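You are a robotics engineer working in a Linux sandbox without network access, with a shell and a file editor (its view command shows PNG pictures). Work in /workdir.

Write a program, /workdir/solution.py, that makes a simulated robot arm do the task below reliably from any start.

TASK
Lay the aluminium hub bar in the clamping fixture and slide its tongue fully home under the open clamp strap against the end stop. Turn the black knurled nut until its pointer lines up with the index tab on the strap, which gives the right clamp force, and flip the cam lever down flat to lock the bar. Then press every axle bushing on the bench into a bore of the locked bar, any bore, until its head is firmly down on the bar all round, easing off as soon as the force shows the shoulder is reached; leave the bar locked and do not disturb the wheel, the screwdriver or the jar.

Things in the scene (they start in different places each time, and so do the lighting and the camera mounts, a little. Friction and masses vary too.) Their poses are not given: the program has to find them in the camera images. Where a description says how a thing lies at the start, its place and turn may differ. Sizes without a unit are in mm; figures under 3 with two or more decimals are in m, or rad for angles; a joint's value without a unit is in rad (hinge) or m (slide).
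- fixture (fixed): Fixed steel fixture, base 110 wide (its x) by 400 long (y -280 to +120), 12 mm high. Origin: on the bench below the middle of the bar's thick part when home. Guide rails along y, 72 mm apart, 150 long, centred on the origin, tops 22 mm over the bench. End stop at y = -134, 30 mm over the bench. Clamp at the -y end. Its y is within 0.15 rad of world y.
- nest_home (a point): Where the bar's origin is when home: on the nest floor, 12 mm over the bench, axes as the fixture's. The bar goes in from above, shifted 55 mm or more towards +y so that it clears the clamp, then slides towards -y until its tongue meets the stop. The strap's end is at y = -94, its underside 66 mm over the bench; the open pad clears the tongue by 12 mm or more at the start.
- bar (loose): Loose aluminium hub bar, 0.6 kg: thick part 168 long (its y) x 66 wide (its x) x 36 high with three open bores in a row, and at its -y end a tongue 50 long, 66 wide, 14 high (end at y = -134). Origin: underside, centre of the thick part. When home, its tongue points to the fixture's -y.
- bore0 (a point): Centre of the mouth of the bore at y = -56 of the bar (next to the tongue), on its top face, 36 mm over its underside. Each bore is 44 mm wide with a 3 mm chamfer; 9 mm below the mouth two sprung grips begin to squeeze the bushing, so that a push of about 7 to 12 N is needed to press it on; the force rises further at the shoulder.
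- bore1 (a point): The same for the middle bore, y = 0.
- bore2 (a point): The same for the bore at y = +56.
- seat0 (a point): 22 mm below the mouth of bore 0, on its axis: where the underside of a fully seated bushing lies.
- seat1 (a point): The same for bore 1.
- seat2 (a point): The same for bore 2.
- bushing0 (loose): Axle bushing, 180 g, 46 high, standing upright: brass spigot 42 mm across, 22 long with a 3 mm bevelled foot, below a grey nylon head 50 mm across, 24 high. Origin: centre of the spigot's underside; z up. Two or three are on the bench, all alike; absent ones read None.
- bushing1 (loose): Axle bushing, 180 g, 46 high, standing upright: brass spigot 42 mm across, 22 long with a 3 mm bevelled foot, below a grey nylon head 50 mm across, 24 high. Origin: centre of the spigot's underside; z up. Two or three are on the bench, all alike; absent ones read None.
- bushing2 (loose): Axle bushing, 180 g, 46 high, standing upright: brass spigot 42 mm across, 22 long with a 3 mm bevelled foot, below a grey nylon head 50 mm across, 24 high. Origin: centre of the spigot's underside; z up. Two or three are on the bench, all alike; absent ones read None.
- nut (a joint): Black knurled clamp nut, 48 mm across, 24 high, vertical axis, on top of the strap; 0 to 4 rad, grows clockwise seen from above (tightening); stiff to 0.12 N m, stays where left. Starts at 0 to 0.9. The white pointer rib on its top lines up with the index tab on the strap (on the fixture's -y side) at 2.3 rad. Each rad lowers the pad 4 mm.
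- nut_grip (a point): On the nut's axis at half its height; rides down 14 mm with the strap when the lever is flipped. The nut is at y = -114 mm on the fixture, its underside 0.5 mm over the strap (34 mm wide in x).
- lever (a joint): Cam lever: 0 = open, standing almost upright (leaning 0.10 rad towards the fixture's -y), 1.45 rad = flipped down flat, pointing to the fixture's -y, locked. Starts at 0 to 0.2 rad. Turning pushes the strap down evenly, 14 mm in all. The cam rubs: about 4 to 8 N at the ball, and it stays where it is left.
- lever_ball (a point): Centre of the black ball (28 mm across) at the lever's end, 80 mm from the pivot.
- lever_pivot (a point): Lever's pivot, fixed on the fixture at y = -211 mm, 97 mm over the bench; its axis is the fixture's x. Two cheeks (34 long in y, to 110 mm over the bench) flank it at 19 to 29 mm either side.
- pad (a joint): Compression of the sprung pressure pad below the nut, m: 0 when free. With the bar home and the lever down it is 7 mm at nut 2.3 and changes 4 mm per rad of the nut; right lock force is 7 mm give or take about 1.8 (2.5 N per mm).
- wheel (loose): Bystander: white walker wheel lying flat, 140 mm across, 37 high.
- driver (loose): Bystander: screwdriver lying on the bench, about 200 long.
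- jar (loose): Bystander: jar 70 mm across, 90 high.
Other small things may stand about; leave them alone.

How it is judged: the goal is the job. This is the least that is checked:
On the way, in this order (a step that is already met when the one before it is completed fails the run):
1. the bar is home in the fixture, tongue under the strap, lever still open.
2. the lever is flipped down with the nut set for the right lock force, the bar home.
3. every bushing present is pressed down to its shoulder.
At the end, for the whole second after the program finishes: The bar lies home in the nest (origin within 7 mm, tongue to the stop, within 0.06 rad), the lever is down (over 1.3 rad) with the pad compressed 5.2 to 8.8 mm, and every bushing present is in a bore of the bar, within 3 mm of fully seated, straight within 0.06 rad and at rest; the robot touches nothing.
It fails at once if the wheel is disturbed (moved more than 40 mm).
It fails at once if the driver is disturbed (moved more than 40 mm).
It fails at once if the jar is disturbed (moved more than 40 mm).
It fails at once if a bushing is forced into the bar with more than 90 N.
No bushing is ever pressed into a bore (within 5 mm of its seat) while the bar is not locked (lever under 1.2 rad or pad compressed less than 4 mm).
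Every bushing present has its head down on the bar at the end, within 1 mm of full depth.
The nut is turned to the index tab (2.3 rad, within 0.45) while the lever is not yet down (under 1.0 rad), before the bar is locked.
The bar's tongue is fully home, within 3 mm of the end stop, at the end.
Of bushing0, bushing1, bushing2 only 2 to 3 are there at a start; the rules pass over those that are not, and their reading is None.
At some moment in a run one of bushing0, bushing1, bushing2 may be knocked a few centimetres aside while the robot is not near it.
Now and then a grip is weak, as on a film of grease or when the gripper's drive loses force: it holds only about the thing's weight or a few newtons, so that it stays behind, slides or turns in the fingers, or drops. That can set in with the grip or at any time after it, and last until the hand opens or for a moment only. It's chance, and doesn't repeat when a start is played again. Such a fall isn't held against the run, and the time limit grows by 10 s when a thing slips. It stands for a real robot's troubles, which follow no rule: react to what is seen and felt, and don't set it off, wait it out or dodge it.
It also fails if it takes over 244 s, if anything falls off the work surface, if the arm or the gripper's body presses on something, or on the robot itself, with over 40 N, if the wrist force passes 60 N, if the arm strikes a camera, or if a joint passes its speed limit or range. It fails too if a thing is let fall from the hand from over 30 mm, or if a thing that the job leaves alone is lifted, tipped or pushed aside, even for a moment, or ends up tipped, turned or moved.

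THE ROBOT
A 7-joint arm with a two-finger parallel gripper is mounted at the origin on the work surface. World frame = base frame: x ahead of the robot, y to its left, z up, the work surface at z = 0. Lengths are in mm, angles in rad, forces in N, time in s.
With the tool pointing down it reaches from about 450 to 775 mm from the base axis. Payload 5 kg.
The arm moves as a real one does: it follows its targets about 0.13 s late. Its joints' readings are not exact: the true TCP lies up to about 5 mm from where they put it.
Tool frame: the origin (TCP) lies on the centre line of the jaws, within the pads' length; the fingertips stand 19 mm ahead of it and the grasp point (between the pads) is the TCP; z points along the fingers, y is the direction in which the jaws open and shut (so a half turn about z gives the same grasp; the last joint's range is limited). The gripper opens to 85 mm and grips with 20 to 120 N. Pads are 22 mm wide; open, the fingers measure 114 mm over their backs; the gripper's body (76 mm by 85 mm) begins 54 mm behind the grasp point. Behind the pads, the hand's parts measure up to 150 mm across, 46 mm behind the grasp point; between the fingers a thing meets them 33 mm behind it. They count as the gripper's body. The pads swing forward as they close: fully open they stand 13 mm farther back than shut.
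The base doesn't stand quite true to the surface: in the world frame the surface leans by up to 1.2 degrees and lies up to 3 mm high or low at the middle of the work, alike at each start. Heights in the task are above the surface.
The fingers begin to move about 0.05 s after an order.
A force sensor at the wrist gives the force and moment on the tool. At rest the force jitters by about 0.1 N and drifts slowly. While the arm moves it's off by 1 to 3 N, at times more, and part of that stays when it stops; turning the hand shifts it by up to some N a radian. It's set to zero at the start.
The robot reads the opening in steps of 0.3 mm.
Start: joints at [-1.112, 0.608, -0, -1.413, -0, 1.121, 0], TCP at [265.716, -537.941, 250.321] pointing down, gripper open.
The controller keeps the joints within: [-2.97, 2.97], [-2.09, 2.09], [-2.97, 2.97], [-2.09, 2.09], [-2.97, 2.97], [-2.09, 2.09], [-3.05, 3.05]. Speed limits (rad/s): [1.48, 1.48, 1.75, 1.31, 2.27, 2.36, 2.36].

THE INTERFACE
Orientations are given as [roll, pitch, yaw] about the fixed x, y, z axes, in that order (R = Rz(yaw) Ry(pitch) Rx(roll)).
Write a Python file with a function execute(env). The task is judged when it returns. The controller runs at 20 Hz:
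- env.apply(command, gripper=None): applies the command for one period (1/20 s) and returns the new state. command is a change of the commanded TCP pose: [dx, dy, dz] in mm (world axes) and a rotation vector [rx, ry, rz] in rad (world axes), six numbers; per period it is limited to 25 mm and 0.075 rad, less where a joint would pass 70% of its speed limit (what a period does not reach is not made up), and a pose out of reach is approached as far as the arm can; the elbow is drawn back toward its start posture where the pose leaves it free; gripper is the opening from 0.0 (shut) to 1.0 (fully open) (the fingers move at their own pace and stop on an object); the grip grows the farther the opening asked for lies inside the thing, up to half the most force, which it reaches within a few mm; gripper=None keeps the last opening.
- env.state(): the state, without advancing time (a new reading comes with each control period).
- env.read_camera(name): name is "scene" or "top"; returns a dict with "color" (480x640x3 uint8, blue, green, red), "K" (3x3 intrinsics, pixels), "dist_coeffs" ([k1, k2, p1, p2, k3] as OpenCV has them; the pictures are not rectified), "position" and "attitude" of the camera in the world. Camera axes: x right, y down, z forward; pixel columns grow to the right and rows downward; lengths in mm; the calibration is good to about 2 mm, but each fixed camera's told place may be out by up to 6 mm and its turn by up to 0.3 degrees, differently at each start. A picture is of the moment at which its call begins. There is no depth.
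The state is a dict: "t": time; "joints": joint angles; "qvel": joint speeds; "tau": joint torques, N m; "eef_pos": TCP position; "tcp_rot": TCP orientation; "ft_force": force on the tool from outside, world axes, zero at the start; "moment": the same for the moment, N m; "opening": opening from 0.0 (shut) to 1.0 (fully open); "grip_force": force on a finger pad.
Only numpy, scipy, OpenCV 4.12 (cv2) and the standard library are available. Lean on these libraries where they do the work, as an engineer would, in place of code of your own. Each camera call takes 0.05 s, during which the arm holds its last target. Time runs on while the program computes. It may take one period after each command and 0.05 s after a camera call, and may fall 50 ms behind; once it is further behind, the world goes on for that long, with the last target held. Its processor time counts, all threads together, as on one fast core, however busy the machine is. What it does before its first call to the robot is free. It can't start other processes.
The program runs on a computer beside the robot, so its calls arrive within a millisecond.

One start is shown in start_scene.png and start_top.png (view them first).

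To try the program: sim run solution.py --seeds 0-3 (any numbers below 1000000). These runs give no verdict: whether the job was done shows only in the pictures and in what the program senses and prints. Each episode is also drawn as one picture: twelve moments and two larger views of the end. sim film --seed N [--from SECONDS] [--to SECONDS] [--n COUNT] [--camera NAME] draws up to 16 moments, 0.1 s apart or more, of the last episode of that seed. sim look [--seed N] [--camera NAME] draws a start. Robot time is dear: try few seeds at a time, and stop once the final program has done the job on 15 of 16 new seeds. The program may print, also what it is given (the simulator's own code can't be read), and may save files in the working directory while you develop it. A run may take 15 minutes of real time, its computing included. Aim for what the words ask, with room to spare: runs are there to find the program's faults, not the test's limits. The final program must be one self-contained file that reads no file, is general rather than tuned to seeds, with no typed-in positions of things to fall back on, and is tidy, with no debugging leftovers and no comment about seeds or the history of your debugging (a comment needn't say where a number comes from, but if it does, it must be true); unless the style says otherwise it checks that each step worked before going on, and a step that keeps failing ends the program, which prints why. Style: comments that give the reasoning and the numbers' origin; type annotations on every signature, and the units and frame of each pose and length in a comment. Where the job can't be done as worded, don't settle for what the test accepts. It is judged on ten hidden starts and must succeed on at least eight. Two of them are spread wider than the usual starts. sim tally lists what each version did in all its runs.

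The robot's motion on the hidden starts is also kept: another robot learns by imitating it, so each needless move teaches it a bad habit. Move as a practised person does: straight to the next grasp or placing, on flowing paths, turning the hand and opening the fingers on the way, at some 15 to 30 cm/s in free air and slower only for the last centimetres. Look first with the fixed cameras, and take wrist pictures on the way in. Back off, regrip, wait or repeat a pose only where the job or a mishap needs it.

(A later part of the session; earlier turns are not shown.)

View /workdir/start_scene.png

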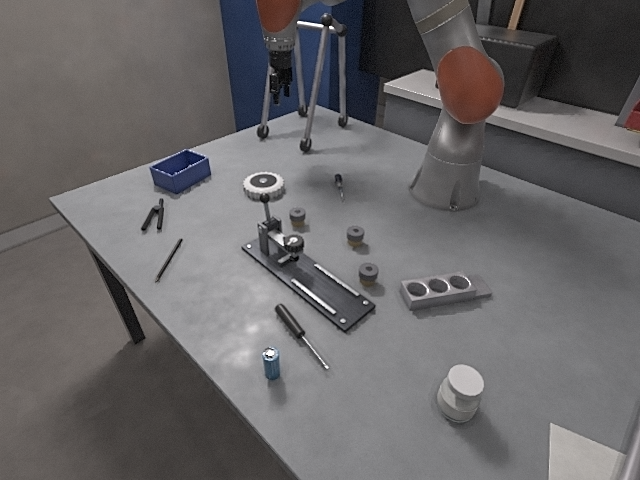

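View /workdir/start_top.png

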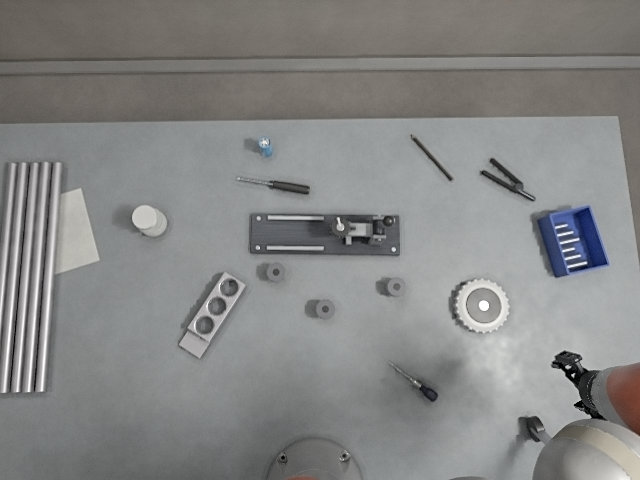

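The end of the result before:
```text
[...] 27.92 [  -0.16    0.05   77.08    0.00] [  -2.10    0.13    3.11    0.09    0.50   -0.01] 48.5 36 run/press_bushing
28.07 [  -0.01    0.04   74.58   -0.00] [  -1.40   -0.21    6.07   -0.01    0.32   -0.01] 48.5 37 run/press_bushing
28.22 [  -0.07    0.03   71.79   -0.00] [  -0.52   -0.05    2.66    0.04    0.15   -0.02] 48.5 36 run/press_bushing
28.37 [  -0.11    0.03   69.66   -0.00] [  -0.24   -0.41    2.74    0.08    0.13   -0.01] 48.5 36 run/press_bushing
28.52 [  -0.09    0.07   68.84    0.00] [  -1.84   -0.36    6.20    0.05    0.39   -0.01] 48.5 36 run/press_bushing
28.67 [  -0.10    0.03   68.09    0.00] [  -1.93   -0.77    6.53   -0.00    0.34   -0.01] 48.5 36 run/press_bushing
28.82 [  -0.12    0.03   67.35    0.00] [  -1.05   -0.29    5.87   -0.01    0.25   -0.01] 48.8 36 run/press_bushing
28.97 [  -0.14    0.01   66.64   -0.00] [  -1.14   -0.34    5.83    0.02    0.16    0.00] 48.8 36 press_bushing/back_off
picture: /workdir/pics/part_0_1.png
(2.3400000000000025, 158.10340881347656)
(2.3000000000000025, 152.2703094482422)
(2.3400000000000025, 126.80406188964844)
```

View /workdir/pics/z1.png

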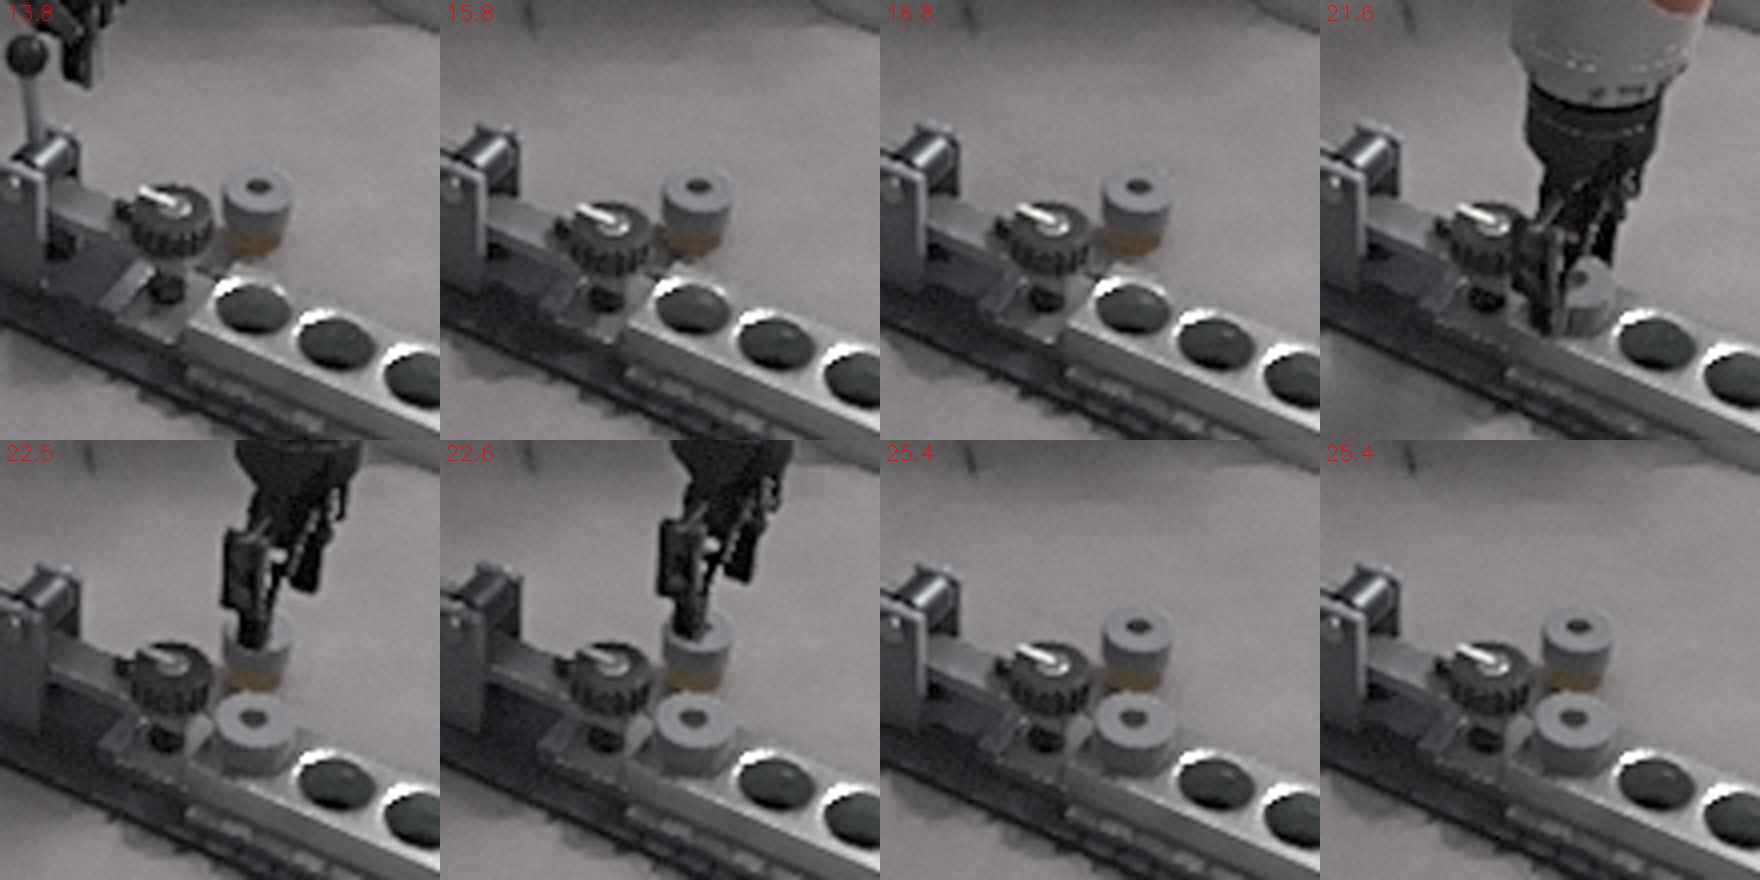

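```bash
cd /workdir; cp solution.py v2.py; cat > solution.py <<'E'
"""Clamp the hub bar in its fixture and press the axle bushings into it.

Things are found by fitting their known edges to the two fixed cameras, which are first
aligned with each other and with the robot's own foot.  Every step ends on a force felt at
the expected place or on a look.  After a mishap the program looks again and repeats the step.

Units are mm, rad, N and s.  Unless a comment says otherwise, points and poses are in the bench
frame: the world frame tilted so that the bench top is z = 0.  A pose is [x, y, z, yaw], and a
direction has the same four entries so that it can be added to one.  A hand pose is the TCP's,
fingers down, its yaw the direction in which the jaws open.
"""
from __future__ import annotations

from collections import Counter
from typing import Callable, NamedTuple, Protocol, Sequence

import cv2
import numpy as np
from numpy.typing import ArrayLike
from scipy.ndimage import uniform_filter1d
from scipy.optimize import least_squares
from scipy.spatial.distance import cdist
from scipy.spatial.transform import Rotation

Array = np.ndarray

# From the task sheet; mm and rad, each in its own thing's frame.
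NEST_FLOOR, RAIL_TOP = 12.0, 22.0
BAR_WIDTH, BAR_HEIGHT, BORE_DEPTH, BORE_Y = 66.0, 36.0, 22.0, (-56.0, 0.0, 56.0)
HEAD_WIDTH, BUSHING_HEIGHT = 50.0, 46.0
NUT_Y, NUT_WIDTH, NUT_SET = -114.0, 48.0, 2.3
PIVOT_Y, PIVOT_Z, LEVER_LENGTH, BALL_RADIUS = -211.0, 97.0, 80.0, 14.0
LEVER_LEAN, LEVER_DOWN = 0.10, 1.45
FULL_OPENING, PAD_HALF_WIDTH = 85.0, 11.0
PERIOD = 0.05  # s

NUT_TOP, TAB_TOP = 102.5, 90.0  # mm over the bench with the lever open; read off the pictures
BENCH_TURN = Rotation.from_rotvec([-0.0131, -0.002, 0.0])  # bench to world; found by touching the bench
WORK_AREA = (180.0, 900.0, -620.0, 660.0)  # x from, x to, y from, y to: what the cameras search, mm
UP = np.array([0.0, 0.0, 1.0, 0.0])


class Env(Protocol):
    def apply(self, command: Array, gripper: float | None = None) -> dict: ...
    def state(self) -> dict: ...
    def read_camera(self, name: str) -> dict: ...


class Mishap(Exception):
    """A step did not work; the message says what was seen or felt."""


# ------------------------------------------------------------------------------ geometry

def wrap(angle: float, period: float = 2 * np.pi) -> float:
    return (angle + period / 2) % period - period / 2


def heading(yaw: float) -> Array:
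    """The level unit direction with this yaw."""
    return np.array([np.cos(yaw), np.sin(yaw), 0.0, 0.0])


def bearing(vector: Array) -> float:
    return float(np.arctan2(vector[1], vector[0]))


def place(pose: ArrayLike, points: ArrayLike) -> Array:
    """Points given in a thing's frame, with the thing at one pose or at each of several."""
    pose, points = np.asarray(pose, float), np.asarray(points, float)
    x, y, z, yaw = (pose[..., i, None] if points.ndim > 1 else pose[..., i] for i in range(4))
    cos, sin = np.cos(yaw), np.sin(yaw)
    px, py, pz = points[..., 0], points[..., 1], points[..., 2]
    return np.stack([x + cos * px - sin * py, y + sin * px + cos * py, z + pz], -1)


def compose(frame: Array, pose: ArrayLike) -> Array:
    """The bench pose of a pose given in `frame`."""
    return np.r_[place(frame, pose[:3]), frame[3] + pose[3]]


def relative(frame: Array, pose: Array) -> Array:
    """A bench pose as seen in `frame`."""
    return np.r_[place([0, 0, 0, -frame[3]], (pose - frame)[:3]), wrap(pose[3] - frame[3])]


def grid(area: Sequence[float], step: float, z: float) -> Array:
    """Points `step` apart on the level plane at height z; `area` is laid out like WORK_AREA."""
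    x, y = np.meshgrid(np.arange(area[0], area[1] + 1e-6, step),
                       np.arange(area[2], area[3] + 1e-6, step), indexing="ij")
    return np.stack([x, y, np.full_like(x, z)], -1)


def around(pose: Array, reach: float, step: float, turns: ArrayLike = 0.0) -> Array:
    """Trial poses within `reach` of a pose in x and y, each with every one of the turns."""
    shifts = np.arange(-reach, reach + 1e-6, step)
    return pose + np.stack(np.meshgrid(shifts, shifts, 0.0, turns), -1).reshape(-1, 4)


# ------------------------------------------------------------------------------ edge models
# One row per edge sample, in the thing's frame: point (mm), outward unit normal, and a sign:
# +1 where it is brighter outside, -1 where darker, 0 where that depends on the light.

def line(a: ArrayLike, b: ArrayLike, z: float, sign: int) -> Array:
    a, b = np.array(a, float), np.array(b, float)
    length = np.linalg.norm(b - a)
    count, along = max(1, int(length / 8)), (b - a) / length
    return np.array([[*(a + (b - a) * (i + 0.5) / count), z, along[1], -along[0], 0, sign]
                     for i in range(count)])


def box(x0: float, x1: float, y0: float, y1: float, z: float, sign: int) -> Array:
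    corners = [(x0, y0), (x1, y0), (x1, y1), (x0, y1)]
    return np.vstack([line(corners[i - 1], corners[i], z, sign) for i in range(4)])


def circle(centre: ArrayLike, radius: float, sign: int, count: int,
           span: tuple[float, float] = (0.0, 2 * np.pi)) -> Array:
    outward = np.array([heading(a)[:3] for a in np.linspace(*span, count, endpoint=False)])
    return np.c_[centre + radius * outward, outward, np.full(count, sign)]


# What the task sheet leaves out (the rails' width, the base's four screws, the dark dot on a
# bushing's head, the bolt sockets and dark rim of the robot's foot) was read off the pictures.
FIXTURE_EDGES = np.vstack([box(36, 46, -75, 75, RAIL_TOP, -1), box(-46, -36, -75, 75, RAIL_TOP, -1)]
                          + [circle((x, y, 15.3), 6.5, -1, 10) for x in (-40, 40) for y in (101.2, -262.8)])
BASE_EDGES = box(-55, 55, -280, 120, 9, 1)
BAR_EDGES = np.vstack([box(-33, 33, -84, 84, BAR_HEIGHT, 0), line((-33, -88), (-33, -134), 14, 0),
                       line((-33, -134), (33, -134), 14, 0), line((33, -134), (33, -88), 14, 0)]
                      + [circle((0, y, BAR_HEIGHT), 23.5, 1, 20) for y in BORE_Y])
DOT_EDGES = circle((0, 0, BUSHING_HEIGHT), 8, 1, 16)
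BOLT_EDGES = np.vstack([circle((77.0, y, 12), 4.5, 1, 12) for y in (-76.4, 76.4)])
RIM_EDGES = np.vstack([circle((0, 0, 0), 119.5 + 5 * side, side, 20, (-0.4, 1.3)) for side in (-1, 1)])


# ------------------------------------------------------------------------------ seeing

class Camera:
    """A fixed camera and its latest picture."""

    def __init__(self, env: Env, name: str) -> None:
        self.env, self.name = env, name
        shot = self.look()
        self.focal, self.centre, self.k1 = shot["K"][0, 0], shot["K"][:2, 2], shot["dist_coeffs"][0]
        self.told_place = BENCH_TURN.inv().apply(np.array(shot["position"]))
        self.told_turn = (BENCH_TURN.inv() * Rotation.from_euler("xyz", shot["attitude"])).as_matrix()
        self.correct(np.zeros(6))

    def look(self) -> dict:
        shot = self.env.read_camera(self.name)
        self.colour = shot["color"].astype(np.float32)
        self.grey = cv2.cvtColor(self.colour, cv2.COLOR_BGR2GRAY)
        return shot

    def correct(self, error: Array) -> None:
        """Move the told mount by a shift (mm) and a rotation vector (rad)."""
        self.place = self.told_place + error[:3]
        self.turn = cv2.Rodrigues(np.array(error[3:]))[0] @ self.told_turn

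    def project(self, points: Array) -> Array:
        """Pixels of bench points.  The lenses have only first-order radial distortion."""
        ray = (points - self.place) @ self.turn
        flat = ray[..., :2] / ray[..., 2:]
        return flat * (self.focal * (1 + self.k1 * (flat[..., :1] ** 2 + flat[..., 1:] ** 2))) + self.centre

    def sample(self, points: Array, colour: bool = False) -> Array:
        """The picture's values at a two-dimensional array of bench points."""
        return cv2.remap(self.colour if colour else self.grey, self.project(points).astype(np.float32),
                         None, cv2.INTER_CUBIC, borderMode=cv2.BORDER_REPLICATE)


def best_pose(cam: Camera, edges: Array, poses: Array, gap: float = 2.0) -> tuple[Array, float]:
    """The pose that best fits the picture, and its score: near 1 if every edge shows, 0 if none.

    Brightness is compared `gap` mm either side of each edge.  The steps are saturated so that a
    few glaring edges cannot outvote many faint ones.
    """
    step = (cam.sample(place(poses, edges[:, :3] + gap * edges[:, 3:6]))
            - cam.sample(place(poses, edges[:, :3] - gap * edges[:, 3:6])))
    step = np.where(edges[:, 6] == 0, np.abs(step), step * edges[:, 6])
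    score = (step / (np.abs(step) + 15.0)).mean(-1)
    return poses[score.argmax()], float(score.max())


class Sighting(NamedTuple):
    """Where one camera saw a thing's edges."""
    cam: Camera
    points: Array  # thing's frame, mm
    pixels: Array
    normals: Array  # across each edge in the picture, shortened where the edge is doubtful

    def misfit(self, pose: Array) -> Array:
        return ((self.cam.project(place(pose, self.points)) - self.pixels) * self.normals).sum(-1)


def sight(cam: Camera, edges: Array, pose: Array, weight: float = 1.0) -> Sighting:
    """Take the steepest brightness step within 3.5 mm of where `pose` puts each edge."""
    points, across = place(pose, edges[:, :3]), place([0, 0, 0, pose[3]], edges[:, 3:6])
    offsets = np.arange(-5.0, 5.01, 0.25)
    profile = cam.sample(points[:, None] + offsets[:, None] * across[:, None])
    step = profile[:, 12:] - profile[:, :-12]
    step = np.where(edges[:, 6:] == 0, np.abs(step), step * edges[:, 6:])
    peak = step.argmax(1)
    trust = weight * (peak > 0) * (peak < step.shape[1] - 1) * np.clip((step.max(1) - 3) / 15, 0, 1)
    found = points + offsets[peak + 6, None] * across
    pixels = cam.project(found)
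    tangent = cam.project(found + np.cross(UP[:3], across)) - pixels
    normals = tangent[:, ::-1] * [1, -1] / np.linalg.norm(tangent, axis=1, keepdims=True)
    return Sighting(cam, edges[:, :3], pixels, normals * trust[:, None])


def refine(cam: Camera, edges: Array, pose: Array) -> Array:
    """Fit x, y and yaw to a fraction of a pixel; the height is kept."""
    seen = sight(cam, edges, pose)
    shift = least_squares(lambda d: np.r_[seen.misfit(pose + np.insert(d, 2, 0)), 0.01 * d], np.zeros(3),
                          loss="soft_l1", f_scale=0.3, x_scale=[1, 1, 0.01], max_nfev=8).x
    return pose + np.insert(shift, 2, 0)


def match(image: Array, template: Array) -> Array:
    """Normalised correlation, laid out like the image."""
    rows, columns = template.shape[0] // 2, template.shape[1] // 2
    score = cv2.matchTemplate(image, template.astype(np.float32), cv2.TM_CCOEFF_NORMED)
    return np.pad(score, ((rows, rows), (columns, columns)))


def disc_match(cam: Camera, plane: Array, radius: float, border: float) -> Array:
    """How much each point of a grid looks like a dark disc in a light square of half-width `border`."""
    distance = np.linalg.norm(grid((-border, border) * 2, plane[1, 0, 0] - plane[0, 0, 0], 0.0), axis=-1)
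    return match(cam.sample(plane), np.clip((distance - radius) / 4 + 0.5, 0, 1))


def peaks(plane: Array, score: Array, floor: float) -> Array:
    """The grid's points at local maxima of the score above `floor`, best first."""
    chosen = (score == cv2.dilate(score, np.ones((11, 11)))) & (score > floor)
    return plane[chosen][np.argsort(-score[chosen])]


def find_fixture(top: Camera) -> Array:
    """The dark base gives the rough pose, the bright rails and screws the exact one."""
    plane, patch = grid(WORK_AREA, 5.0, 18.0), grid((-100, 100, -220, 220), 5.0, 0.0)
    image, guesses = top.sample(plane), []
    for yaw in np.arange(-0.25, 0.26, 0.05):
        x, y, _ = np.moveaxis(place([0, -80, 0, -yaw], patch), -1, 0)  # the base's middle is at y = -80
        rails = (abs(abs(x) - 41) < 5) & (abs(y) < 75)
        score = match(image, rails | (abs(x) > 55) | (abs(y + 80) > 200))
        middle = np.r_[plane.reshape(-1, 3)[score.argmax(), :2], 0, yaw]
        guesses.append(around(compose(middle, [0, 80, 0, 0]), 6, 3, [-0.017, 0, 0.017]))
    pose, _ = best_pose(top, np.vstack([FIXTURE_EDGES, BASE_EDGES]), np.vstack(guesses), 3.0)
    pose, score = best_pose(top, FIXTURE_EDGES, around(pose, 12, 1.5, [-0.01, 0, 0.01]))
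    if score < 0.3:
        raise Mishap("the fixture is not to be seen")
    return refine(top, FIXTURE_EDGES, pose)


def find_bar(top: Camera) -> Array:
    """Try each dark round spot as the middle bore; the tongue's edges tell the ends apart."""
    plane = grid(WORK_AREA, 3.0, BAR_HEIGHT)
    bores = peaks(plane, disc_match(top, plane, 23, 27), 0.2)[:25]
    guesses = np.array([[x, y, 0, yaw] for x, y, _ in bores for yaw in np.arange(0, 2 * np.pi, np.pi / 45)])
    pose, _ = best_pose(top, BAR_EDGES, guesses, 3.0)
    turns = np.arange(-0.06, 0.061, 0.02)
    pose, score = best_pose(top, BAR_EDGES, around(pose, 4.5, 1.5, np.r_[turns, turns + np.pi]))
    if score < 0.45:
        raise Mishap("the bar is not to be seen")
    return refine(top, BAR_EDGES, pose)


def find_dots(cam: Camera, area: Sequence[float], floor: float) -> list[Array]:
    """Poses of upright bushings, taken to stand on the bench, from the dark dot on the head.

    A dot in full view correlates at about 0.9 or more, the rest of the scene at under 0.8.
    """
    plane = grid(area, 2.0, BUSHING_HEIGHT)
    return [refine(cam, DOT_EDGES, np.array([x, y, 0.0, 0.0]))
            for x, y, _ in peaks(plane, disc_match(cam, plane, 8, 16), floor)]


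def find_height(top: Camera, scene: Camera, edges: Array, pose: Array) -> tuple[Array, float]:
    """Slide a pose on the bench up the top camera's line of sight until the scene camera agrees.

    It stays on the bench unless another height fits clearly better.  Returns pose and score.
    """
    ray = np.r_[top.place - pose[:3] - edges[:, 2].max() * UP[:3], 0.0]
    _, on_bench = best_pose(scene, edges, pose + np.outer(np.arange(-2.0, 3.0), ray / ray[2]))
    raised, score = best_pose(scene, edges, pose + np.outer(np.arange(3.0, 56.0), ray / ray[2]))
    return (raised, score) if score > max(on_bench + 0.05, 0.4) else (pose, on_bench)


def find_clutter(top: Camera, scene: Camera, known: Array) -> Array:
    """Obstacle discs (see below) for the jar, the wheel and whatever else is not among `known`."""
    discs = []
    # The jar's white lid and the wheel's black hub: discs that both cameras see at their height.
    for z, radius, border, sign, size in ((90.0, 33, 40, -1, 45.0), (37.0, 45, 52, 1, 76.0)):
        plane = grid(WORK_AREA, 4.0, z)
        score = sign * (disc_match(top, plane, radius, border) + disc_match(scene, plane, radius, border))
        discs.append([*plane.reshape(-1, 3)[score.argmax()], size])
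    # The rest: darker than a shadow, much brighter than the bench, or coloured; taken as 50 mm high.
    plane = grid(WORK_AREA, 4.0, 20.0)
    image = np.clip(top.sample(plane, colour=True), 1, 255).astype(np.uint8)
    ratio = image / cv2.medianBlur(image, 51)
    odd = (ratio.max(2) < 0.45) | (ratio.min(2) > 1.35) | (np.ptp(ratio, axis=2) > 0.2)
    spots = plane[::5, ::5][cv2.blur(odd.astype(np.float32), (5, 5))[::5, ::5] > 0.4]
    known = np.vstack([known, discs])
    return np.array(discs + [[*spot[:2], 50.0, 18.0] for spot in spots if clearance(spot, known) > 25])


def read_nut(cam: Camera, fixture: Array) -> float:
    """The nut's joint angle, from the direction in which a white ridge runs out from its axis."""
    angles = np.arange(-0.3, 4.0, 0.02)
    poses = compose(fixture, [0, NUT_Y, NUT_TOP + 5, NUT_SET - np.pi / 2]) - np.outer(angles, [0, 0, 0, 1])
    left, rib, right = (cam.sample(place(poses, [[r, side, 0] for r in range(12, 21)])).mean(1)
                        for side in (-5.5, 0.0, 5.5))
    ridge = uniform_filter1d(rib - (left + right) / 2, 9)
    if ridge.max() < 25:  # grey levels; in fair light the rib stands out by 100 or more
        raise Mishap("the nut's pointer is not to be seen")
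    return float(angles[ridge.argmax()])


def align_cameras(top: Camera, scene: Camera, things: list[tuple[Array, Array, float]]) -> list[Array]:
    """Correct both cameras' mounts and return the things' poses.

    `things` holds (edges, pose by the top camera, weight), the fixture first.  The told mounts
    can put a thing 10 mm out, and the rails leave the bar only 3 mm a side.  Things seen by both
    cameras tie these to each other, and the robot's foot, which is the origin, ties them to the arm.
    """
    start = np.array([pose for _, pose, _ in things] + [np.zeros(4)])  # the last is the foot
    spread = np.tile([3, 3, 3, 0.0025, 0.0025, 0.0025], 2)  # half the stated worst errors; mm, rad
    scale = np.r_[spread, np.tile([3, 3, 0.01], len(things))]
    seen = [(i, sight(top, *thing)) for i, thing in enumerate(things)]

    def add(index: int, cam: Camera, edges: Array, guesses: Array, weight: float) -> None:
        pose, score = best_pose(cam, edges, guesses)
        if score > 0.25:
            seen.append((index, sight(cam, edges, pose, weight)))

    def unpack(x: Array) -> Array:
        """x: six corrections for each camera, then x, y and yaw corrections for each thing."""
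        top.correct(x[:6])
        scene.correct(x[6:12])
        return start + np.insert(np.r_[x[12:], 0, 0, 0].reshape(-1, 3), 2, 0, axis=1)

    def misfit(x: Array) -> Array:
        """Edge errors in units of 0.4 pixel, outliers damped; the priors; a weak hold on each yaw."""
        poses = unpack(x)
        error = np.concatenate([sighting.misfit(poses[i]) for i, sighting in seen]) / 0.4
        return np.r_[error / (1 + error ** 2) ** 0.25, x[:12] / spread, x[14::3]]

    add(0, scene, FIXTURE_EDGES, around(start[0], 30, 2), 1.0)
    add(-1, top, BOLT_EDGES, around(start[-1], 18, 1.5), 1.0)
    add(-1, scene, RIM_EDGES, around(start[-1], 30, 1.5), 0.4)
    fit = least_squares(misfit, np.zeros(len(scale)), x_scale=4 * scale, max_nfev=8).x
    for i, pose in enumerate(unpack(fit)[1:-1], 1):
        add(i, scene, things[i][0], around(pose, 4, 1), things[i][2])
    return list(unpack(least_squares(misfit, fit, x_scale=scale, max_nfev=8).x)[:-1])


# ------------------------------------------------------------------------------ planning
# Shapes are rows of level discs [x, y, z, radius] in mm.  For an obstacle z is its top; for a
# load (the hand and what it holds, in the hand pose's frame) z is its underside.

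BASE_DISCS = np.array([[0, y, RAIL_TOP, 60] for y in range(-250, 101, 50)] + [[0, PIVOT_Y, 115, 36]], float)
OPEN_CLAMP_DISCS = np.array([[0, NUT_Y, 107, 24.5], [0, -148, 92, 24], [0, -180, 80, 24], [0, -225, 192, 24]])
SHUT_CLAMP_DISCS = np.vstack([OPEN_CLAMP_DISCS[:3] - 14 * UP, [[0, y, 114, 16.0] for y in (-250, -270, -291)]])
BAR_DISCS = np.array([[x, y, 0, 22.0] for x in (-17, 17) for y in np.linspace(-118, 68, 7)])
BUSHING_DISCS = np.array([[0, 0, 0, HEAD_WIDTH / 2]])

# rad/s for the columns of joint_angles: short of the 70 % at which the controller drops motion.
JOINT_SPEEDS = 0.62 * np.array([1.48, 1.48, 1.31, 2.36, 2.36, 2.3])
WRIST_RANGE = 2.9  # rad either way; the last joint stops at 3.05
ACCELERATION = 900.0  # mm/s^2


def tip_lead(opening: float) -> float:
    """How far the fingertips stand ahead of the TCP (mm) at an opening (mm)."""
    return float(np.interp(opening, [0, 20, 30, 51, 66, 85], [19.0, 19.0, 18.3, 15.9, 12.3, 6.0]))


def hand_discs(opening: float) -> Array:
    """Fingertips, fingers, knuckles and body as a load."""
    half = opening / 2
    parts = ((half + 4, -tip_lead(opening), 13), (half + 14, 15, 17), (57, 35, 20), (10, 54, 42))
    return np.array([[side * x, 0, z, radius] for side in (-1, 1) for x, z, radius in parts], float)


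def discs_at(pose: Array, discs: Array) -> Array:
    return np.c_[place(pose, discs[:, :3]), discs[:, 3]]


def clearance(point: Array, obstacles: Array) -> float:
    """Level distance from a point to the nearest obstacle's rim."""
    return float((np.linalg.norm(obstacles[:, :2] - point[:2], axis=1) - obstacles[:, 3]).min())


def lowest_height(poses: Array, load: Array, obstacles: Array, margin: float) -> Array:
    """For each hand pose, the z at which the load meets the bench or an obstacle within `margin`."""
    centres = place(poses, load[:, :3])[..., :2]
    distance = cdist(centres.reshape(-1, 2), obstacles[:, :2]).reshape(*centres.shape[:-1], len(obstacles))
    near = distance < load[:, 3:] + obstacles[:, 3] + margin
    return ((near * obstacles[:, 2]).max(-1, initial=0.0) - load[:, 2]).max(-1)


def crowding(poses: Array, opening: float, obstacles: Array) -> Array:
    """For each hand pose, from 0 (8 mm of room or more) to 5 (well into an obstacle)."""
    return sum(lowest_height(poses, hand_discs(opening), obstacles, margin) > poses[:, 2] - 2
               for margin in (-8, -4, 0, 4, 8))


def joint_angles(path: Array) -> Array:
    """Joints 1, 2, 4, 6 and 7 (up to sign; 6 up to a constant too) and the yaw, for hand poses.

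    The arm is taken as planar: shoulder 360 mm high, links of 420 and 400 mm, and 280 mm from
    wrist to TCP.  These lengths reproduce the start pose given in the task.
    """
    reach, rise = np.hypot(path[:, 0], path[:, 1]), path[:, 2] + 280 - 360
    elbow = np.arccos(np.clip((reach ** 2 + rise ** 2 - 420 ** 2 - 400 ** 2) / (2 * 420 * 400), -1, 1))
    shoulder = np.arctan2(reach, rise) - np.arctan2(400 * np.sin(elbow), 420 + 400 * np.cos(elbow))
    base = np.arctan2(path[:, 1], path[:, 0])
    return np.c_[base, shoulder, elbow, shoulder + elbow, base + np.pi / 2 - path[:, 3], path[:, 3]]


def route(start: Array, end: Array, load: Array, obstacles: Array) -> Array:
    """Hand poses from above `start` to above `end`: the shortest and lowest of a fan of curves.

    Low, so that a thing that slips does not fall far; but 18 mm over everything, which is about
    as far as a thing can sag in the fingers and still be held.
    """
    count, travel = 25, np.linalg.norm((end - start)[:2])
    share = np.linspace(0, 1, count)[:, None]
    straight = start + share * (end - start)
    side = travel * heading(bearing(end - start) + np.pi / 2)
    swerves = (0, -0.15, 0.15, -0.35, 0.35)
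    paths = np.array([straight + 3 * share * (1 - share) * (a * (1 - share) + b * share) * side
                      for a in swerves for b in swerves if a * b >= 0])
    nearby = cdist(obstacles[:, :2], straight[:, :2]).min(1) < 0.27 * travel + 220
    floors = np.maximum(straight[:, 2], lowest_height(paths, load, obstacles[nearby], 8.0) + 18.0)
    i, j, k = np.ogrid[:count, :count, :count]
    weight, spanned = (j - i) / np.maximum(k - i, 1), (i <= j) & (j <= k)
    costs = []
    for path, floor in zip(paths, floors):
        # The highest chord over each point: one arch, with no dips between obstacles.
        path[:, 2] = (spanned * (floor[i] + (floor[k] - floor[i]) * weight)).max((0, 2))
        elbow = joint_angles(path)[:, 2]
        length = np.linalg.norm(np.diff(np.vstack([start, path, end])[:, :3], axis=0), axis=1).sum()
        costs.append(length + path[:, 2].max() + 1e3 * abs(elbow - np.clip(elbow, 0.45, 2.05)).sum())
    return paths[np.argmin(costs)]


def timed_path(corners: Array, speed: float, end_speed: float = 0.0) -> Array:
    """Hand poses, one a period, through rounded corners; speeds in mm/s."""
    scale = np.array([1, 1, 1, 60.0])  # a radian of yaw counts as 60 mm
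    lengths = np.r_[0, np.cumsum(np.linalg.norm(np.diff(corners, axis=0) * scale, axis=1) + 1e-6)]
    along = np.linspace(0, lengths[-1], max(int(lengths[-1]), 8))
    path = np.stack([np.interp(along, lengths, column) for column in corners.T], 1)
    half = min(18, len(path) - 1)  # rounding begins about 18 mm before a corner; the ends stay put
    path = uniform_filter1d(np.pad(path, ((half, half), (0, 0)), "reflect", reflect_type="odd"),
                            2 * half + 1, axis=0)[half:-half]
    tangent = np.gradient(path * scale, axis=0)
    step = np.linalg.norm(tangent, axis=1) + 1e-9
    bend = np.linalg.norm(np.gradient(tangent / step[:, None], axis=0), axis=1) / step + 1e-9
    joint_time = (np.abs(np.gradient(joint_angles(path), axis=0)) / JOINT_SPEEDS).max(1) + 1e-12
    pace = np.minimum(speed, np.minimum(np.sqrt(ACCELERATION / bend), step / joint_time))
    pace[0], pace[-1] = 5.0, max(end_speed, 5.0)
    gain = 2 * ACCELERATION * np.cumsum(step)  # bounds how fast the squared speed rises and falls
    pace = np.sqrt(np.minimum(np.minimum.accumulate(pace ** 2 - gain) + gain,
                              np.minimum.accumulate((pace ** 2 + gain)[::-1])[::-1] - gain))
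    times = np.r_[0, np.cumsum((step[1:] + step[:-1]) / (pace[1:] + pace[:-1]))]
    ticks = np.linspace(0, times[-1], int(np.ceil(times[-1] / PERIOD)) + 1)[1:]
    return np.stack([np.interp(ticks, times, column) for column in path.T], 1)


# ------------------------------------------------------------------------------ the arm

def reading_error(point: Array) -> Array:
    """The arm's TCP reading less the true place (mm), which proved the same at every start.

    The height was found by touching the bench, the level part by feeling for the nut's axis.
    """
    x, y = point[:2]
    return np.array([0.0013 * x - 0.006 * y, 0.0013 * y + 0.006 * x, 1.07 + 0.0052 * np.hypot(x, y)])


class Arm:
    """Drives the hand in the bench frame.  `target` is the commanded hand pose, `pose` the read one."""

    def __init__(self, env: Env) -> None:
        self.env = env
        self.offset = np.zeros(3)  # reading error found during the run, mm
        self.bias = np.zeros(4)  # force reading with nothing touched, N
        self.order = FULL_OPENING  # opening asked for, mm
        self.resync()
        self.target = np.r_[0, 0, 0, env.state()["tcp_rot"][2] + np.pi / 2]
        self.sense(env.state())
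        self.target = self.pose.copy()

    def resync(self) -> None:
        """Take the controller's target (world frame) to be where the resting arm is."""
        state = self.env.state()
        self.sent_place = np.array(state["eef_pos"])
        self.sent_turn = Rotation.from_euler("xyz", state["tcp_rot"])

    def sense(self, state: dict) -> None:
        point = BENCH_TURN.inv().apply(np.array(state["eef_pos"]))
        yaw = self.target[3] + wrap(state["tcp_rot"][2] + np.pi / 2 - self.target[3])
        self.pose = np.r_[point - reading_error(point) - self.offset, yaw]
        self.force = np.r_[state["ft_force"], 0.0] - self.bias
        self.opening = state["opening"] * FULL_OPENING

    def tare(self) -> None:
        self.bias, self.force = self.bias + self.force, np.zeros(4)

    def step(self, pose: Array) -> None:
        """Command a hand pose for one period."""
        point = BENCH_TURN.apply(pose[:3] + reading_error(pose) + self.offset)
        turn = BENCH_TURN * Rotation.from_euler("xyz", [np.pi, 0, pose[3] - np.pi / 2])
        command = np.r_[point - self.sent_place, (turn * self.sent_turn.inv()).as_rotvec()]
        self.sent_place, self.sent_turn, self.target = point, turn, np.array(pose)
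        self.sense(self.env.apply(command, self.order / FULL_OPENING))

    def move(self, corners: Sequence[Array], speed: float = 280.0, end_speed: float = 0.0,
             watch: Callable[[], bool] = lambda: False) -> bool:
        """Flow through hand poses at up to `speed` mm/s.  True if `watch` broke the move off."""
        for pose in timed_path(np.vstack([self.target, *corners]), speed, end_speed):
            self.step(pose)
            if watch():
                return True
        return False

    def settle(self, within: float = 1.5) -> None:
        """Let the arm catch up to `within` mm, making good any motion that the controller dropped."""
        for _ in range(20):
            if np.linalg.norm((self.pose - self.target)[:3]) < within:
                return
            before = self.pose
            self.step(self.target)
            if np.linalg.norm(self.pose - before) < 0.05:
                self.resync()
        self.target = self.pose.copy()
        raise Mishap("the arm did not get to where it was sent")

    def give(self, vertical: bool = False) -> Array:
        """The shift (mm) by which to yield to the force this period.

        Contacts are about 12 N/mm stiff sideways and 30 N/mm vertically; taking out a quarter
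        of the force each period stays stable with the arm's lag.
        """
        excess = self.force - np.clip(self.force, -1.0, 1.0)
        return np.clip(excess * [0.02, 0.02, 0.008 * vertical, 0], -0.6, 0.6)

    def ease_off(self, direction: Array) -> None:
        """Pull the target, which runs ahead of the arm, back to just short of the contact."""
        self.step(self.target + direction * ((self.pose - self.target) @ direction - 0.3))

    def feel(self, direction: Array, distance: float, speed: float, force: float) -> bool:
        """Creep up to `distance` mm.  True if something pushed back with `force` N."""
        for _ in range(int(distance / (speed * PERIOD))):
            self.step(self.target + direction * speed * PERIOD)
            if -self.force @ direction > force:
                self.ease_off(direction)
                return True
        return False

    def grip(self, width: float, squeeze: float) -> None:
        """Close on a thing `width` mm wide, asking for `squeeze` mm less, and yield to it meanwhile."""
        self.tare()
        for _ in range(20):
            self.order = max(min(self.order - 3.0, width + 5), width - squeeze)
            before = self.opening
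            self.step(self.target + self.give(vertical=True))
            if self.order == width - squeeze and abs(self.opening - before) < 0.4:
                break
        if not -4 < self.opening - width < 3:  # the pads give by about 2 mm
            raise Mishap(f"the fingers closed to {self.opening:.0f} mm on a thing {width:.0f} mm wide")

    def empty(self) -> bool:
        """Whether the fingers have closed to what was asked, so that nothing is between them."""
        return self.opening < self.order + 2.0

    def release(self, opening: float) -> None:
        """Start opening to `opening` mm, and wait only until the pads are clear."""
        self.order, held = opening, self.opening
        for _ in range(12):
            self.step(self.target)
            if self.opening > min(held + 6, opening - 1):
                break

    def facing(self, pose: Array, turn: float = 0.0, end: Array | None = None) -> Array:
        """The same grasp, given the half turns that bring it nearest to the present yaw.

        The last joint must also have room for a further `turn` that finishes at the place `end`.
        """
        yaws = self.target[3] + wrap(pose[3] - self.target[3], np.pi) + np.pi * np.array([0, -1, 1])
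        wrist = np.maximum(abs(bearing(pose) + np.pi / 2 - yaws),
                           abs(bearing(pose if end is None else end) + np.pi / 2 - yaws - turn))
        cost = abs(yaws - self.target[3]) + 100 * np.maximum(wrist - WRIST_RANGE, 0)
        return np.r_[pose[:3], yaws[cost.argmin()]]


# ------------------------------------------------------------------------------ the job

BAR_OPENING, ROUND_OPENING = 82.0, 66.0  # mm: at least 8 mm a side to spare on bar, nut and bushing
BAR_BALANCE_Y = -18.0  # bar's frame, mm: its centre of mass, worked out from its shape
ENTRY_SHIFT = 66.0  # mm along the fixture's y; the clamp needs 55
HEAD_GRIP = BORE_DEPTH + 5 + tip_lead(HEAD_WIDTH)  # TCP over a bushing's foot, tips 5 mm up the head
SHOULDER_FORCE = 20.0  # N: clear of the 12 N that the sprung grips can take
NUT_TOLERANCE = 0.22  # rad: half of what the right lock force allows
TRIES = 4  # for each step


class Job:
    """What is known of the scene, and the steps that change it."""

    def __init__(self, env: Env) -> None:
        self.top, self.scene = Camera(env, "top"), Camera(env, "scene")
        things = [(FIXTURE_EDGES, find_fixture(self.top), 1.0), (BAR_EDGES, find_bar(self.top), 0.5)]
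        things += [(DOT_EDGES, pose, 1.0) for pose in find_dots(self.top, WORK_AREA, 0.85)[:3]]
        self.fixture, self.bar = align_cameras(self.top, self.scene, things)[:2]  # poses
        self.nut = read_nut(self.top, self.fixture)  # joint angle
        self.home = self.locked = False
        self.filled: set[int] = set()  # bores whose bushing is down on its shoulder
        self.bushings = self.find_bushings()  # poses of the others
        self.count = max(len(self.bushings), 2)
        self.clutter = np.zeros((0, 4))
        self.clutter = find_clutter(self.top, self.scene, self.obstacles())
        self.arm = Arm(env)

    # -- knowing

    def seat(self, bore: int) -> Array:
        """The pose of a bushing fully seated in a bore."""
        return compose(self.bar, [0, BORE_Y[bore], BAR_HEIGHT - BORE_DEPTH, 0])

    def bore_under(self, pose: Array) -> int | None:
        """The bore whose chamfer would catch a bushing at this pose, if any."""
        return next((bore for bore in range(3) if np.linalg.norm((pose - self.seat(bore))[:2]) < 5), None)

    def in_nest(self) -> bool:
        x, _, z, yaw = relative(self.fixture, self.bar)
        return abs(x) < 4.5 and abs(z - NEST_FLOOR) < 3 and abs(yaw) < 0.08

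    def obstacles(self, without: Array | None = None) -> Array:
        """Discs for everything on the bench except the thing whose pose is `without`."""
        parts = [self.clutter, discs_at(self.fixture, BASE_DISCS),
                 discs_at(self.fixture, SHUT_CLAMP_DISCS if self.locked else OPEN_CLAMP_DISCS)]
        parts += [discs_at(pose + BUSHING_HEIGHT * UP, BUSHING_DISCS)
                  for pose in self.bushings + [self.seat(bore) for bore in self.filled] if pose is not without]
        if self.bar is not without:
            parts.append(discs_at(self.bar + BAR_HEIGHT * UP, BAR_DISCS))
        return np.vstack(parts)

    def find_bushings(self) -> list[Array]:
        """Upright bushings not yet seated: clear dots from above, and faint ones that both cameras see."""
        clear, found = len(find_dots(self.top, WORK_AREA, 0.88)), []
        for rank, dot in enumerate(find_dots(self.top, WORK_AREA, 0.78)):
            pose, score = find_height(self.top, self.scene, DOT_EDGES, dot)
            if (rank < clear or score > 0.5) and self.bore_under(pose) not in self.filled:
                found.append(pose)
        return found[:3 - len(self.filled)]

    def spot_bushing(self, index: int) -> bool:
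        """Find a bushing in the latest scene picture, following it if it was knocked aside."""
        known = self.bushings[index]
        if best_pose(self.scene, DOT_EDGES, around(known, 1, 1))[1] > 0.5:
            return True
        x, y, z, _ = known
        for dot in find_dots(self.scene, (x - 110, x + 110, y - 110, y + 110), 0.82):
            if z == 0 and clearance(dot, self.obstacles(without=known)) > 10:
                self.bushings[index] = dot
                return True
        return False

    def spot_bar(self, guesses: Array) -> Array | None:
        """The bar's pose, if the latest scene picture shows it clearly at one of the guesses."""
        pose, score = best_pose(self.scene, BAR_EDGES, guesses)
        return refine(self.scene, BAR_EDGES, pose) if score > 0.52 else None

    # -- moving

    def reach(self, goal: Array, opening: float, drop: float = 42.0,
              watch: Callable[[], bool] = lambda: False) -> bool:
        """Take the empty hand up, across, and `drop` mm down to a pose.  True if `watch` broke it off."""
        arm = self.arm
        start = arm.target + 40 * UP * (arm.target[2] < 140)
        way = route(start, goal + drop * UP, hand_discs(max(opening, arm.order)), self.obstacles())

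        def on_the_way() -> bool:
            if arm.pose[2] > start[2] - 15:  # the fingers have left what they held
                arm.order = opening
            return watch()

        return arm.move([*way, goal], watch=on_the_way)

    def grope_down(self, pick: Array) -> None:
        """Creep down to a grasp when it is not sure that the fingers will miss everything."""
        self.arm.settle()
        self.arm.tare()
        if self.arm.feel(-UP, self.arm.target[2] - pick[2], 10, 4):
            raise Mishap("a finger came down on something")

    def carry(self, thing: Array, discs: Array, goal: Array) -> None:
        """Take the gripped thing to the hand pose `goal`, and leave it sinking slowly from there."""
        arm = self.arm
        load = np.vstack([hand_discs(arm.opening), discs_at(relative(arm.target, thing), discs)])
        way = route(arm.target + 35 * UP, goal + 22 * UP, load, self.obstacles(without=thing))
        if arm.move([*way, goal], 250, 15, arm.empty):
            raise Mishap("it slipped out of the fingers")
        for _ in range(4):  # the force reading is only good once the arm has slowed
            arm.step(arm.target - 15 * PERIOD * UP)
        arm.tare()

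    # -- the bar

    def lay_bar(self) -> None:
        """Set the bar between the rails, clear of the clamp, and slide it against the end stop."""
        arm, others = self.arm, self.obstacles(without=self.bar)
        # Grasps in the bar's frame, best balanced first; the fingertips end 5 mm or more over the rails.
        grasps = np.array([[0, BAR_BALANCE_Y + shift, tips + tip_lead(BAR_WIDTH), 0]
                           for tips in (15, 23) for shift in (0, -12, 12, -24, 24)])
        crowded = crowding(np.array([compose(self.bar, grasp) for grasp in grasps]), BAR_OPENING, others)
        grasp, turn = grasps[crowded.argmin()], wrap(self.fixture[3] - self.bar[3])
        pick = arm.facing(compose(self.bar, grasp), turn, self.fixture)
        home = np.r_[place(self.fixture, (grasp + NEST_FLOOR * UP)[:3]), pick[3] + turn]  # hand pose
        inward = heading(self.fixture[3] - np.pi / 2)
        # A bar that fell onto something lies askew: one end may hang as low as the bench.
        sag = 0.0 if self.in_nest() else self.bar[2]
        if sag or crowded.min() > 2:
            self.reach(pick + 22 * UP, BAR_OPENING, 22)
            self.grope_down(pick)
        else:
            self.reach(pick, BAR_OPENING)
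        arm.settle()
        arm.grip(BAR_WIDTH, 9)
        if self.in_nest():
            arm.move([arm.target + UP])
            arm.settle(0.3)
            arm.tare()
        else:
            self.carry(self.bar, BAR_DISCS - sag * UP, home - ENTRY_SHIFT * inward + (20 + sag) * UP)
            self.lower_bar(home[2])
        arm.move([np.r_[(home - 6 * inward)[:2], arm.target[2], home[3]]], 110, 10)
        if not arm.feel(inward, 12, 10, 6) or abs((arm.pose - home) @ inward) > 5:
            raise Mishap("the end stop was not felt where it should be")
        arm.release(78)
        self.bar, self.home = compose(self.fixture, NEST_FLOOR * UP), True

    def lower_bar(self, floor: float) -> None:
        """Sink until the bar touches the nest's floor, where the TCP's z is `floor`; then just lift it."""
        arm = self.arm
        landed = arm.feel(-UP, arm.target[2] - floor + 4, 15, 4)
        if landed and abs(arm.pose[2] - floor - (RAIL_TOP - NEST_FLOOR)) < 2.5:
            self.scene.look()
            seen = self.spot_bar(around(compose(self.fixture, [0, ENTRY_SHIFT, RAIL_TOP, 0]), 10.5, 1.5))
            aside = 0.0 if seen is None else relative(self.fixture, seen)[0]
            if abs(aside) > 2:  # it stands on a rail: the arm is that far from where it reads
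                error = aside * heading(self.fixture[3])
                arm.offset, arm.target = arm.offset - error[:3], arm.target + error
                arm.move([arm.target - error + 2 * UP])
                landed = arm.feel(-UP, arm.target[2] - floor + 4, 15, 4)
        if not landed or arm.pose[2] > floor + 3:
            raise Mishap("the bar did not come down flat on the nest's floor")
        arm.step(arm.target + 0.5 * UP)

    # -- the clamp

    def set_nut(self) -> None:
        """Turn the pointer to the tab in one stroke.

        The stroke is centred on the fixture's x and the fingertips pass over the tab.  The hand
        yields all the while, because the nut's axis cannot.
        """
        arm, turn = self.arm, self.nut - NUT_SET
        grasp = [0, NUT_Y, TAB_TOP + 2 + tip_lead(NUT_WIDTH), -turn / 2]  # fixture's frame
        start = arm.facing(compose(self.fixture, grasp), turn)
        self.reach(start, ROUND_OPENING, 32)
        arm.settle()
        arm.grip(NUT_WIDTH, 4.5)
        for pose in timed_path(np.array([start, start + [0, 0, 0, turn]]), 80):
            arm.step(np.r_[(arm.target + arm.give(vertical=True))[:3], pose[3]])
        arm.step(arm.target + arm.give(vertical=True))
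        arm.release(60)
        self.nut = NUT_SET  # checked from behind the lever, where the hand no longer hides it

    def pushing(self, angle: float) -> Array:
        """The hand pose in which the shut fingertips' edge touches the ball at this lever angle."""
        lean = angle + LEVER_LEAN
        radius = LEVER_LENGTH + np.interp(angle, [1.0, 1.4], [0, 4])  # finish on the flat of the tips
        y = PIVOT_Y - radius * np.sin(lean) + BALL_RADIUS * np.cos(lean) + PAD_HALF_WIDTH
        z = PIVOT_Z + radius * np.cos(lean) + BALL_RADIUS * np.sin(lean) + tip_lead(0)
        return self.arm.facing(compose(self.fixture, [0, y, z, 0]))

    def flip_lever(self) -> None:
        """Get behind the ball; if nut and bar look right from there, push it round to its stop."""
        arm = self.arm

        def shut_above_nut() -> bool:
            if arm.pose[2] > NUT_TOP + 28:
                arm.order = 0.0
            return False

        behind = self.pushing(-0.1)
        if np.linalg.norm(relative(self.fixture, arm.target)[:2] - [0, NUT_Y]) < 10:
            arm.move([arm.target + 40 * UP, behind], watch=shut_above_nut)
        else:
            self.reach(self.pushing(-0.4), 0.0)
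            arm.move([behind])
        self.scene.look()
        self.nut = read_nut(self.scene, self.fixture)
        seen = self.spot_bar(around(compose(self.bar, [0, 9, 0, 0]), 12, 1.5))
        if seen is not None and relative(self.fixture, seen)[1] > 3.5:
            self.bar, self.home = seen, False
            print("the bar has come away from the end stop")
        elif abs(self.nut - NUT_SET) > NUT_TOLERANCE:
            print(f"the nut stands at {self.nut:.2f} rad, off the tab")
        else:
            arm.tare()
            arm.move([self.pushing(angle) for angle in np.linspace(-0.1, LEVER_DOWN - 0.04, 30)], 110, 10)
            # The cam rubs with 8 N at most, so more is the end of travel; 4 mm at the ball is 0.05 rad.
            if not arm.feel(-UP, 10, 10, 12) or abs(arm.pose[2] - self.pushing(LEVER_DOWN)[2]) > 4:
                raise Mishap("the lever's end of travel was not felt where it should be")
            self.locked = True

    # -- the bushings

    def fit_bushing(self) -> None:
        """Press one more bushing into a bore, working from the clamp's end so that paths don't cross."""
        arm = self.arm
        if len(self.bushings) + len(self.filled) < self.count:
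            raise Mishap("a bushing is not to be seen")
        self.scene.look()
        for index in range(len(self.bushings)):
            self.spot_bushing(index)
        # One that fell onto the bar or the fixture is in the others' way, so it goes first.
        self.bushings.sort(key=lambda pose: (-pose[2], relative(self.fixture, pose)[1]))
        bore = self.bore_under(self.bushings[0])
        if bore is None:
            bore = min(set(range(3)) - self.filled)
            goal = arm.facing(self.seat(bore) + HEAD_GRIP * UP)  # jaws across the bar, clear of other heads
            self.pick_bushing(goal[3])
            self.carry(self.bushings[0], BUSHING_DISCS, goal + (BORE_DEPTH + 5) * UP)
            seated = self.press(goal[2])
            if arm.empty() or arm.pose[2] > goal[2] + BORE_DEPTH - 7:
                raise Mishap("the bushing did not go into the bore")
            arm.release(ROUND_OPENING)
            if not seated:  # it slid in the fingers, so the hand's height says nothing of its depth
                self.press_on_head(bore)
        else:
            self.press_on_head(bore)
        self.filled.add(bore)
        del self.bushings[0]

    def pick_bushing(self, yaw: float) -> None:
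        """Grip the first bushing, the jaws as near to `yaw` as its neighbours allow."""
        arm = self.arm
        bushing, turns = self.bushings[0], np.linspace(-np.pi / 2, np.pi / 2, 31)
        picks = np.array([[*(bushing + HEAD_GRIP * UP)[:3], yaw + turn] for turn in turns])
        crowded = crowding(picks, ROUND_OPENING, self.obstacles(without=bushing))
        choice = np.argmin(abs(turns) + 2 * crowded + 100 * (abs(joint_angles(picks)[:, 4]) > WRIST_RANGE))
        pick, looks, seen = picks[choice], [75.0, 130.0], False  # looks: at these mm from the grasp

        def in_doubt() -> bool:
            """It may be knocked aside until the hand is near, so look again on the way in."""
            nonlocal seen
            if looks and np.linalg.norm((arm.pose - pick)[:3]) < looks[-1]:
                looks.pop()
                self.scene.look()
                seen |= self.spot_bushing(0)
            risky = not seen or crowded[choice] > 2 or bushing[2] > 0
            return self.bushings[0] is not bushing or (risky and not looks)

        if self.reach(pick, ROUND_OPENING, watch=in_doubt):
            if np.linalg.norm((self.bushings[0] - bushing)[:2]) > 3:
                return self.pick_bushing(yaw)
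            arm.move([pick + 34 * UP, pick + 20 * UP])
            self.grope_down(pick)
        arm.settle()
        arm.grip(HEAD_WIDTH, 9)

    def press(self, depth: float) -> bool:
        """Push down, yielding sideways, and ease off as soon as the force shows a hard stop.

        True if that came with the TCP's z at `depth`, where the shoulder is.
        """
        arm = self.arm
        while arm.target[2] > depth - 2.5 and arm.force[2] < SHOULDER_FORCE:
            speed = 18 if arm.target[2] > depth + 1.5 and arm.force[2] < 14 else 5  # mm/s
            arm.step(arm.target + arm.give() - speed * PERIOD * UP)
        seated = arm.force[2] >= SHOULDER_FORCE and arm.pose[2] < depth + 1.0
        arm.ease_off(-UP)
        return seated

    def press_on_head(self, bore: int) -> None:
        """Seat a bushing that stands in a bore by pushing on its head with the fingertips."""
        arm, opening = self.arm, 20.0  # mm: a tip on either side of the head's centre
        goal = arm.facing(self.seat(bore) + (BUSHING_HEIGHT + tip_lead(opening)) * UP)
        above = goal + (BORE_DEPTH + 4) * UP
        if np.linalg.norm((arm.target - goal)[:2]) < 6:
            arm.move([above])
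        else:
            self.reach(above, opening, 20)
        arm.order = opening
        arm.settle(0.2)
        arm.tare()
        if not self.press(goal[2]):
            raise Mishap("the bushing's shoulder was not felt at full depth")

    # -- the whole

    def recover(self) -> None:
        """Let go, lift the hand and find the things again: from there if possible, else from aside."""
        arm = self.arm
        arm.release(min(arm.opening + 18, FULL_OPENING))
        arm.move([np.r_[arm.target[:2], max(arm.target[2] + 20, 145), arm.target[3]]])
        arm.settle(10)
        self.scene.look()
        if not self.home:
            nest = [around(compose(self.fixture, [0, y, NEST_FLOOR, 0]), 3, 1.5, [-0.025, 0, 0.025])
                    for y in np.arange(0, 100, 7.5)]
            seen = self.spot_bar(np.vstack([*nest, around(self.bar, 12, 2, np.arange(-0.09, 0.1, 0.03))]))
            if seen is not None:
                self.bar = seen
                return
        elif self.locked and len(self.bushings) + len(self.filled) == self.count and self.spot_bushing(0):
            return
        # The arm is out of the top camera's way at the bearing it started from; half of that clears the bar.
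        aside = 520 * heading(-1.1 if self.locked else -0.55) + [0, 0, 220, arm.target[3]]
        self.reach(arm.facing(aside), arm.order, 0)
        arm.settle(10)
        self.top.look()
        self.scene.look()
        if not self.home:
            self.bar, _ = find_height(self.top, self.scene, BAR_EDGES, find_bar(self.top))
        elif not self.locked:
            self.nut = read_nut(self.top, self.fixture)
        self.bushings = self.find_bushings()

    def next_step(self) -> Callable[[], None]:
        if not self.home:
            return self.lay_bar
        if self.locked:
            return self.fit_bushing
        return self.set_nut if abs(self.nut - NUT_SET) > NUT_TOLERANCE else self.flip_lever

    def run(self) -> None:
        tries: Counter[tuple[str, int]] = Counter()
        while len(self.filled) < self.count:
            step = self.next_step()
            name = step.__name__.replace("_", " ")
            tries[name, len(self.filled)] += 1
            if tries[name, len(self.filled)] > TRIES:
                raise Mishap(f"'{name}' failed {TRIES} times")
            try:
                step()
            except Mishap as mishap:
                print(f"{name}: {mishap}")
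                self.recover()
        self.arm.move([self.arm.target + 70 * UP])


def execute(env: Env) -> None:
    cv2.setNumThreads(1)  # the time of all threads counts
    try:
        job = Job(env)
        job.run()
    except Mishap as mishap:
        print(f"stopped: {mishap}")
    else:
        print(f"done: bar locked, {job.count} bushings seated")
E
cat > hook.py <<'E'
J,A=S.Job,S.Arm
def wrapm(cls,name,post):
    o=getattr(cls,name)
    def f(s,*a,**k):
        r=o(s,*a,**k); post(s,r,*a); return r
    f.__name__=name; setattr(cls,name,f)
wrapm(J,'__init__',lambda j,r,e:S.print('fix',j.fixture,'bar',j.bar,'nut %.2f'%j.nut,[S.relative(j.fixture,b)[:3].round().tolist() for b in j.bushings]))
wrapm(A,'feel',lambda a,r,*x:S.print('feel',r,S.relative(w.job.fixture,a.pose)[:3],'nut %.2f'%w.job.nut if x[3]==12 else 'gf %.0f'%a.grip_force))
wrapm(J,'press',lambda j,r,d:S.print('press',r,S.relative(j.fixture,j.arm.pose)[:3]-[0,0,d],'gf %.0f'%j.arm.grip_force))
wrapm(J,'spot_bar',lambda j,r,g:S.print('bar seen',None if r is None else S.relative(j.fixture,r),'%.2f'%S.best_pose(j.scene,S.BAR_EDGES,g if r is None else r[None])[1]))
wrapm(J,'recover',lambda j,r,*a:S.print('RECOVERED',S.relative(j.fixture,j.bar),[S.relative(j.fixture,b)[:3].round().tolist() for b in j.bushings]))
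o_sb=J.spot_bushing
def sb(j,i):
    k=j.bushings[i]; r=o_sb(j,i)
    if j.bushings[i] is not k: S.print('MOVED',(j.bushings[i]-k)[:2],'r',np.hypot(*j.bushings[i][:2]).round())
    return r
J.spot_bushing=sb
exec(open('fault.py').read())
E
: > fault.py; sh r.sh 0 1 5 6 7 8
```

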